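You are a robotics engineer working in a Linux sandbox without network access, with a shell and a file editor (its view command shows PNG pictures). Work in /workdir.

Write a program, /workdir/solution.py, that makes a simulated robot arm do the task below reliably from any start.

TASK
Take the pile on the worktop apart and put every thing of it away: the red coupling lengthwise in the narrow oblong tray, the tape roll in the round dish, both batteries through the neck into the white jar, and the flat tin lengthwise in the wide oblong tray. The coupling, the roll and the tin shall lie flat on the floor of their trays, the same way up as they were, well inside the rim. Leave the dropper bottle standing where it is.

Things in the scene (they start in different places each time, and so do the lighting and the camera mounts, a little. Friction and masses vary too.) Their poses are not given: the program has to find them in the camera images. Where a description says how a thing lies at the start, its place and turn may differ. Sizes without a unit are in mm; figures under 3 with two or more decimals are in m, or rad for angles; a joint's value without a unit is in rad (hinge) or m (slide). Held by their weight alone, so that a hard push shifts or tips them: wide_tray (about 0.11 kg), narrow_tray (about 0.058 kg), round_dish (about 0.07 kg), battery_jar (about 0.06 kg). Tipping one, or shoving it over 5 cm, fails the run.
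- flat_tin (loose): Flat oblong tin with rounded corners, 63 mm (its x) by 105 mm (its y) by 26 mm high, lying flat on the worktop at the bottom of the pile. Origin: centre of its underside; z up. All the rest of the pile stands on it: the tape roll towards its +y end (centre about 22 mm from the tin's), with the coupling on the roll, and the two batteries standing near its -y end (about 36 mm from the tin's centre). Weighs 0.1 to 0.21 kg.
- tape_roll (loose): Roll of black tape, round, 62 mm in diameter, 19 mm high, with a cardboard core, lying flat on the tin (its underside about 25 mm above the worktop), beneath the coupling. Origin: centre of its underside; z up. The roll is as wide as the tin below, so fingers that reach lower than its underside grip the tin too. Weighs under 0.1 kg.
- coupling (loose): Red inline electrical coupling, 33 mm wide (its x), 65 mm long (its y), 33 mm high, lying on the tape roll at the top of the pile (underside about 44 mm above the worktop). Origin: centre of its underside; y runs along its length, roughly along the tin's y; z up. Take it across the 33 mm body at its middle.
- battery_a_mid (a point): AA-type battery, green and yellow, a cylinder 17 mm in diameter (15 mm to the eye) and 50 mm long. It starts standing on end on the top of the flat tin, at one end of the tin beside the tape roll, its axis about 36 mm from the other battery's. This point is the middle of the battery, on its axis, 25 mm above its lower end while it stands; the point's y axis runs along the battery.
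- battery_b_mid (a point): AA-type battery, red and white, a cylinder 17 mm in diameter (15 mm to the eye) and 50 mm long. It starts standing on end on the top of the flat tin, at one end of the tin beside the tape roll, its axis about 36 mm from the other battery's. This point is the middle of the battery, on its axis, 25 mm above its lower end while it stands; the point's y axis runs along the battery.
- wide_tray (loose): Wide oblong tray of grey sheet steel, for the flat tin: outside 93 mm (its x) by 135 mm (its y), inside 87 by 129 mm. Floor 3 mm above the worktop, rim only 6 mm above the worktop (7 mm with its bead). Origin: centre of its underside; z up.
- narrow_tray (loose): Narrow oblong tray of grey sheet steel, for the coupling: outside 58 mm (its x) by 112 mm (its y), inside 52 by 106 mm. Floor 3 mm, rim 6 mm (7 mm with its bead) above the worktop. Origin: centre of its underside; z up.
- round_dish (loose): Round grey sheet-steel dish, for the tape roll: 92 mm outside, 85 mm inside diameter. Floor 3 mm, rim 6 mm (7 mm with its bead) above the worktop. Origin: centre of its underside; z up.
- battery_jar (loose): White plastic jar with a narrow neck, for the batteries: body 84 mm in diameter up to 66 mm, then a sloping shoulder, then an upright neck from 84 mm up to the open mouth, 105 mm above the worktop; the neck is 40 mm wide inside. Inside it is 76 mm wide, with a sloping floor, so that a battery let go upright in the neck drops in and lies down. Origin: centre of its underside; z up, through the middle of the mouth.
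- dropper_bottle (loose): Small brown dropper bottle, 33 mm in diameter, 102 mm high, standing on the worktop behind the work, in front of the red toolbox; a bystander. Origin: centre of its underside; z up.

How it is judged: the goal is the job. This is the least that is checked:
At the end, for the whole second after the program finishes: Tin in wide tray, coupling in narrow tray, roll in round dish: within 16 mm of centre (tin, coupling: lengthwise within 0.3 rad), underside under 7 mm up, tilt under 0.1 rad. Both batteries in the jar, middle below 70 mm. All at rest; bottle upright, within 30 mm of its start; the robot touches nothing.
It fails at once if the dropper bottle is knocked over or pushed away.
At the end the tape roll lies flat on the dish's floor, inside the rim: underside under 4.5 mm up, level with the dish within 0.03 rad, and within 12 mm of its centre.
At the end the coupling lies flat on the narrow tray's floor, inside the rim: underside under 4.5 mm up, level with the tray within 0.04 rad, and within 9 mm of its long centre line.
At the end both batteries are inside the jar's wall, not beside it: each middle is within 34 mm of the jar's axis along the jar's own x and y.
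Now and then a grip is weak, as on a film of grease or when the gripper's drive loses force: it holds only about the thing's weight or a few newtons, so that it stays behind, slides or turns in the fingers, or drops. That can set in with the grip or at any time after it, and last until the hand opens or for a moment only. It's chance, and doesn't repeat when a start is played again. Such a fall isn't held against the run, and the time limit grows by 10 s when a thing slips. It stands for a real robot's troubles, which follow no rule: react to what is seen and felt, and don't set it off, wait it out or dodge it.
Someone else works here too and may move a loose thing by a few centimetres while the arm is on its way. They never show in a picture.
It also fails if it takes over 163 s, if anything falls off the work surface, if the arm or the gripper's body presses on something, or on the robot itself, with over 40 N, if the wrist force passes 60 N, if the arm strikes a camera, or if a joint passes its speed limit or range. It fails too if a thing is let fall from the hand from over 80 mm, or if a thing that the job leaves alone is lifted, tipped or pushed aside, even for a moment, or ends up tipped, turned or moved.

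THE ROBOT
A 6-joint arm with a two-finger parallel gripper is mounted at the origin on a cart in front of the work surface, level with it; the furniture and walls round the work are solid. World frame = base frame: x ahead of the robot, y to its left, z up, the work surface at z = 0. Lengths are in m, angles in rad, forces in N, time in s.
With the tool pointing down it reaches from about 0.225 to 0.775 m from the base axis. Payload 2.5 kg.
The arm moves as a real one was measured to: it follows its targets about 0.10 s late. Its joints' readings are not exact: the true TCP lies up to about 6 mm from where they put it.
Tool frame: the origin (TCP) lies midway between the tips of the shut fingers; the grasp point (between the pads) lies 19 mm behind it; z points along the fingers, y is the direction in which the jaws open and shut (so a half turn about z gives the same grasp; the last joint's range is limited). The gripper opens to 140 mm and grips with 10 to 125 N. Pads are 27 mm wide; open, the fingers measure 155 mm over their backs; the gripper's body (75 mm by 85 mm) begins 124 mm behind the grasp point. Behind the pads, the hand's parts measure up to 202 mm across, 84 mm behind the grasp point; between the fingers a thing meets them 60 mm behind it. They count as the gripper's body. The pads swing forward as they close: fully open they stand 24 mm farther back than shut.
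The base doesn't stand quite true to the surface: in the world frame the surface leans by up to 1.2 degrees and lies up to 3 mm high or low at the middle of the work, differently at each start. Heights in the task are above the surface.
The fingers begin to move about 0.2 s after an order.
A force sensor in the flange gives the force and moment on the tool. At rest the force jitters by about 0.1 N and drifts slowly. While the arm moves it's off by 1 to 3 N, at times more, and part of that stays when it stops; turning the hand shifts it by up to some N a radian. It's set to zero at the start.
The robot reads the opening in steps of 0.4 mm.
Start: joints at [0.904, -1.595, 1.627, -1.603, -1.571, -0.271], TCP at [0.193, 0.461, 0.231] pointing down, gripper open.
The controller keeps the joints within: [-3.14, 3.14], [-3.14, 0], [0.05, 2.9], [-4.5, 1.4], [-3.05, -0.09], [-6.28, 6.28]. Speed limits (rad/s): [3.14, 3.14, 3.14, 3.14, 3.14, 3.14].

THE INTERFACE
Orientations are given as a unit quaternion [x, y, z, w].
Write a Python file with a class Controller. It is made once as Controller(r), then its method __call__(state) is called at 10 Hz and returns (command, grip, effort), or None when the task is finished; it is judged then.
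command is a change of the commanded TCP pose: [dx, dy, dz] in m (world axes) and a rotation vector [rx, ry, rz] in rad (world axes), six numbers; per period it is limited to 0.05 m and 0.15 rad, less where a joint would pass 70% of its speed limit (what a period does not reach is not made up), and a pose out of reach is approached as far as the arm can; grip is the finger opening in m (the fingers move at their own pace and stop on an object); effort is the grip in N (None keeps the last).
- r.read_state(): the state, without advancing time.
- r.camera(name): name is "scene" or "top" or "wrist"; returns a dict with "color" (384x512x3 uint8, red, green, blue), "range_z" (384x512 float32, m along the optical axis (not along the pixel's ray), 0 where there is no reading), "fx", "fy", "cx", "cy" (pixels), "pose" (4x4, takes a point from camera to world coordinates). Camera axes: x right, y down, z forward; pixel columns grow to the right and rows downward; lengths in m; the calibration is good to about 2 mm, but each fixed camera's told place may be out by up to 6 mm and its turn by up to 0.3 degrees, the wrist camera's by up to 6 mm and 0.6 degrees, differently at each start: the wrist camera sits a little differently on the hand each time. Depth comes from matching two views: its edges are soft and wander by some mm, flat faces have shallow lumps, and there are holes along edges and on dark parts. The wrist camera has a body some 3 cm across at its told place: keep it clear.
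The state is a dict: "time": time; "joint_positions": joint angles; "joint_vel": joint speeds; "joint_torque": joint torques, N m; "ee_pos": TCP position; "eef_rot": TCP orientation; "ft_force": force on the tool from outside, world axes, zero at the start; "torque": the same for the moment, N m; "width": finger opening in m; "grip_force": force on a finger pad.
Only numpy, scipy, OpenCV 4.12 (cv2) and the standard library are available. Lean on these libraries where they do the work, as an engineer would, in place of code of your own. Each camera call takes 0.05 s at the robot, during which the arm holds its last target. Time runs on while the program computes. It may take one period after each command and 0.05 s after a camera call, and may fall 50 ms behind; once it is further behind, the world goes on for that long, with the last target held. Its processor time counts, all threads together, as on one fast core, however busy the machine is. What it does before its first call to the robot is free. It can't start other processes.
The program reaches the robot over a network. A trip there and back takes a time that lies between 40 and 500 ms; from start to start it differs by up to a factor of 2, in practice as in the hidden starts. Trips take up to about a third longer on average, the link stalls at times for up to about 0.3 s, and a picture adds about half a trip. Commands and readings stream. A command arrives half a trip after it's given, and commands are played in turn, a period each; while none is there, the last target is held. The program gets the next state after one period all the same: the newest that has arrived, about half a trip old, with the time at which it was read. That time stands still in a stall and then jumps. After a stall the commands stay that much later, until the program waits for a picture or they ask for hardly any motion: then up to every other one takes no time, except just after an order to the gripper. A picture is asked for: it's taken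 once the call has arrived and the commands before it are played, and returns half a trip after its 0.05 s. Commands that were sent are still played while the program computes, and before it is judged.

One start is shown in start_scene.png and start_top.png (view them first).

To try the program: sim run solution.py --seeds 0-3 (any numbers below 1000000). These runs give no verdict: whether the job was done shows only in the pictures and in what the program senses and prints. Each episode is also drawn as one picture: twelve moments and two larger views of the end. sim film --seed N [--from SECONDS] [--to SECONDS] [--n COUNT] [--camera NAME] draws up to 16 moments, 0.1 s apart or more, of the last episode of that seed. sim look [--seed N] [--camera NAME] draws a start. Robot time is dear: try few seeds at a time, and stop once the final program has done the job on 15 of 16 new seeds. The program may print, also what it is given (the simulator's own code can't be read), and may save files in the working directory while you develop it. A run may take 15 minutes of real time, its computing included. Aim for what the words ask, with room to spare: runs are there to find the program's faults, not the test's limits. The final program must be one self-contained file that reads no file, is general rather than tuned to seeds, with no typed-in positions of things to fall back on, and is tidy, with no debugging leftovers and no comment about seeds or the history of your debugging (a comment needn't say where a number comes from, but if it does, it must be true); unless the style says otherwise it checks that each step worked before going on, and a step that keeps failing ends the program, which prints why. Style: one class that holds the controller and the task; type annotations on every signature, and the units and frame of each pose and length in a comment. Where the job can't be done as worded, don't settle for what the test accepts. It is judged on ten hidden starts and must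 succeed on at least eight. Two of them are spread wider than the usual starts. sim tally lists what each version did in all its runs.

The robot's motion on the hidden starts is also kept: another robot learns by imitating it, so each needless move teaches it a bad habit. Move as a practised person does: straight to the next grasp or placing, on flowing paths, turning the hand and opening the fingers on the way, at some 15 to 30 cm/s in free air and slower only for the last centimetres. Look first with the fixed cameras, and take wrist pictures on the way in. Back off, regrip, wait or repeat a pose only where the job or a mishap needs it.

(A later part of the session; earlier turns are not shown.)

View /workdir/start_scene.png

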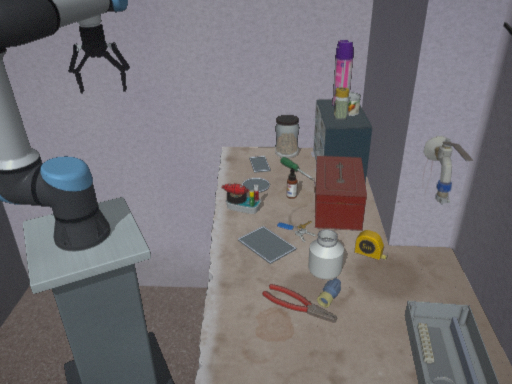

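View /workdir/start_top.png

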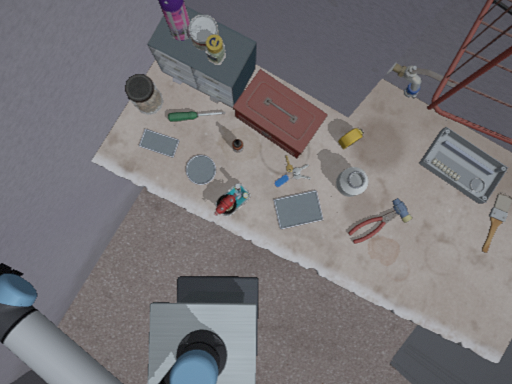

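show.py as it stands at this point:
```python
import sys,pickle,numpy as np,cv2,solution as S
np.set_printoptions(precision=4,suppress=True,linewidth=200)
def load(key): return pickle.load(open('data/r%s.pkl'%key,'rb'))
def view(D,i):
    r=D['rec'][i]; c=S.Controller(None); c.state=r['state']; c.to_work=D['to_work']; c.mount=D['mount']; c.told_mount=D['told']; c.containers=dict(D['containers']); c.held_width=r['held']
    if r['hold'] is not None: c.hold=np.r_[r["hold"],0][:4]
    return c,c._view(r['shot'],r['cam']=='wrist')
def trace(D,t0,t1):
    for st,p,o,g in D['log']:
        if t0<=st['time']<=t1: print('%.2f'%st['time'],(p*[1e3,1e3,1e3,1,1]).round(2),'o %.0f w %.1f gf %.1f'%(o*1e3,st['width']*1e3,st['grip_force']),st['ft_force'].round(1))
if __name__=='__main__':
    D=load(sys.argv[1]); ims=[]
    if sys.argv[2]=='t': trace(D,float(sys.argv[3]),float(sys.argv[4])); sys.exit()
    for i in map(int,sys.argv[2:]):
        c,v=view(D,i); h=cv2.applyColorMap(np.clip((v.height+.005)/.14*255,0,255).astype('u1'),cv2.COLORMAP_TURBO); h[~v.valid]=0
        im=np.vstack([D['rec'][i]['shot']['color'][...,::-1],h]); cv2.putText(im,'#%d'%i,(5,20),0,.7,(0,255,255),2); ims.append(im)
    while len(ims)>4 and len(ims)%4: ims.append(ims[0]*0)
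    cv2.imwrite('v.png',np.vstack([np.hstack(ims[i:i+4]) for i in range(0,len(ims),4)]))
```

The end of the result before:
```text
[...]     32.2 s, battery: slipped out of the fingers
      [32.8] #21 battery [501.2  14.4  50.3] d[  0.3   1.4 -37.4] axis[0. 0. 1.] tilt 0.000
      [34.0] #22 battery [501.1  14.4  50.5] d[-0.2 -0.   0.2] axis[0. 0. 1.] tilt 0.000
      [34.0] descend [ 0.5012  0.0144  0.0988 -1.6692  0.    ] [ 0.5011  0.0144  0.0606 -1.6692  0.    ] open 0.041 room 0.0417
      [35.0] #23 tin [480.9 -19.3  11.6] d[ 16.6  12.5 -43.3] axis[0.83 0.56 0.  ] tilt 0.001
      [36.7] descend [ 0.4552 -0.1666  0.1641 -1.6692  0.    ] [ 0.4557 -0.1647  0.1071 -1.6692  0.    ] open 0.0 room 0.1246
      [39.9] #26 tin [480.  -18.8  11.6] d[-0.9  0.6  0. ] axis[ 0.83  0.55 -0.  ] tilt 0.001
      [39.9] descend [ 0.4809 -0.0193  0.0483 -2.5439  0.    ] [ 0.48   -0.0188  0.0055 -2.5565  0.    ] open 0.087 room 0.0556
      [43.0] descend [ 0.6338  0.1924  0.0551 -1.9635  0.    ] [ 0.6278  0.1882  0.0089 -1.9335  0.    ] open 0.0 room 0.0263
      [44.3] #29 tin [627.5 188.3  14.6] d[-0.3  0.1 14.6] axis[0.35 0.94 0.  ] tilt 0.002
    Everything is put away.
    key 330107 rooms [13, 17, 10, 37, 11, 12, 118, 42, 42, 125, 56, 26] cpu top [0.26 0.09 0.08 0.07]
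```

```bash
cd /workdir; python3 show.py 360443 12 13 14 18; cp v.png w.png; python3 show.py 373338 12 13 14 15; python3 show.py 360443 t 22.2 24
```

View /workdir/w.png

View /workdir/v.png

```text
22.32 [ 482.68 -333.82   76.59    0.17    0.9 ] o 41 w 40.8 gf 0.0 [-1.3  2.3 -0.7]
22.43 [ 483.09 -333.87   67.87    0.17    0.9 ] o 41 w 40.8 gf 0.0 [-1.8  2.1 -0.9]
22.52 [ 483.25 -333.89   62.34    0.17    0.9 ] o 41 w 40.8 gf 0.0 [-1.1  1.4 -1.5]
22.62 [ 483.36 -333.91   57.06    0.17    0.9 ] o 41 w 40.8 gf 0.0 [-1.   2.3 -2.8]
22.73 [ 483.43 -333.92   51.79    0.17    0.9 ] o 41 w 40.8 gf 0.2 [-1.4  2.5 -0.9]
22.82 [ 484.64 -334.44   65.1     0.17    0.91] o 41 w 41.2 gf 15.3 [ 2.   5.9 33.7]
22.93 [ 484.36 -334.31   73.97    0.17    0.9 ] o 41 w 41.2 gf 29.0 [ 7.   7.9 62.6]
23.02 [ 483.94 -334.11   87.28    0.17    0.9 ] o 41 w 41.2 gf 6.0 [ 0.6  3.1 11.8]
23.12 [ 483.66 -333.98   96.15    0.17    0.9 ] o 41 w 40.8 gf 0.0 [-1.4  1.6 -3.5]
23.23 [ 483.56 -333.93   99.11    0.17    0.9 ] o 41 w 40.8 gf 0.0 [-0.6  1.8 -1.5]
23.32 [ 483.56 -333.93  102.04    0.17    0.9 ] o 41 w 40.8 gf 0.0 [-1.   1.7 -2.3]
23.43 [ 483.56 -333.93  110.52    0.17    0.9 ] o 41 w 40.8 gf 0.0 [-0.7  1.4 -1.7]
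23.52 [ 483.56 -333.93  122.99    0.17    0.9 ] o 41 w 40.8 gf 0.0 [-0.7  1.7 -2.6]
23.62 [ 483.56 -333.93  130.9     0.17    0.9 ] o 41 w 40.8 gf 0.0 [-0.4  1.8 -3.3]
23.72 [ 483.56 -333.93  133.01    0.17    0.9 ] o 41 w 40.8 gf 0.0 [-0.5  2.1 -3. ]
23.82 [ 483.56 -333.93  128.89    0.17    0.9 ] o 41 w 40.8 gf 0.0 [-1.   2.1 -1.9]
23.93 [ 483.56 -333.93  119.07    0.17    0.9 ] o 41 w 40.8 gf 0.0 [-0.7  2.5 -1.7]
```

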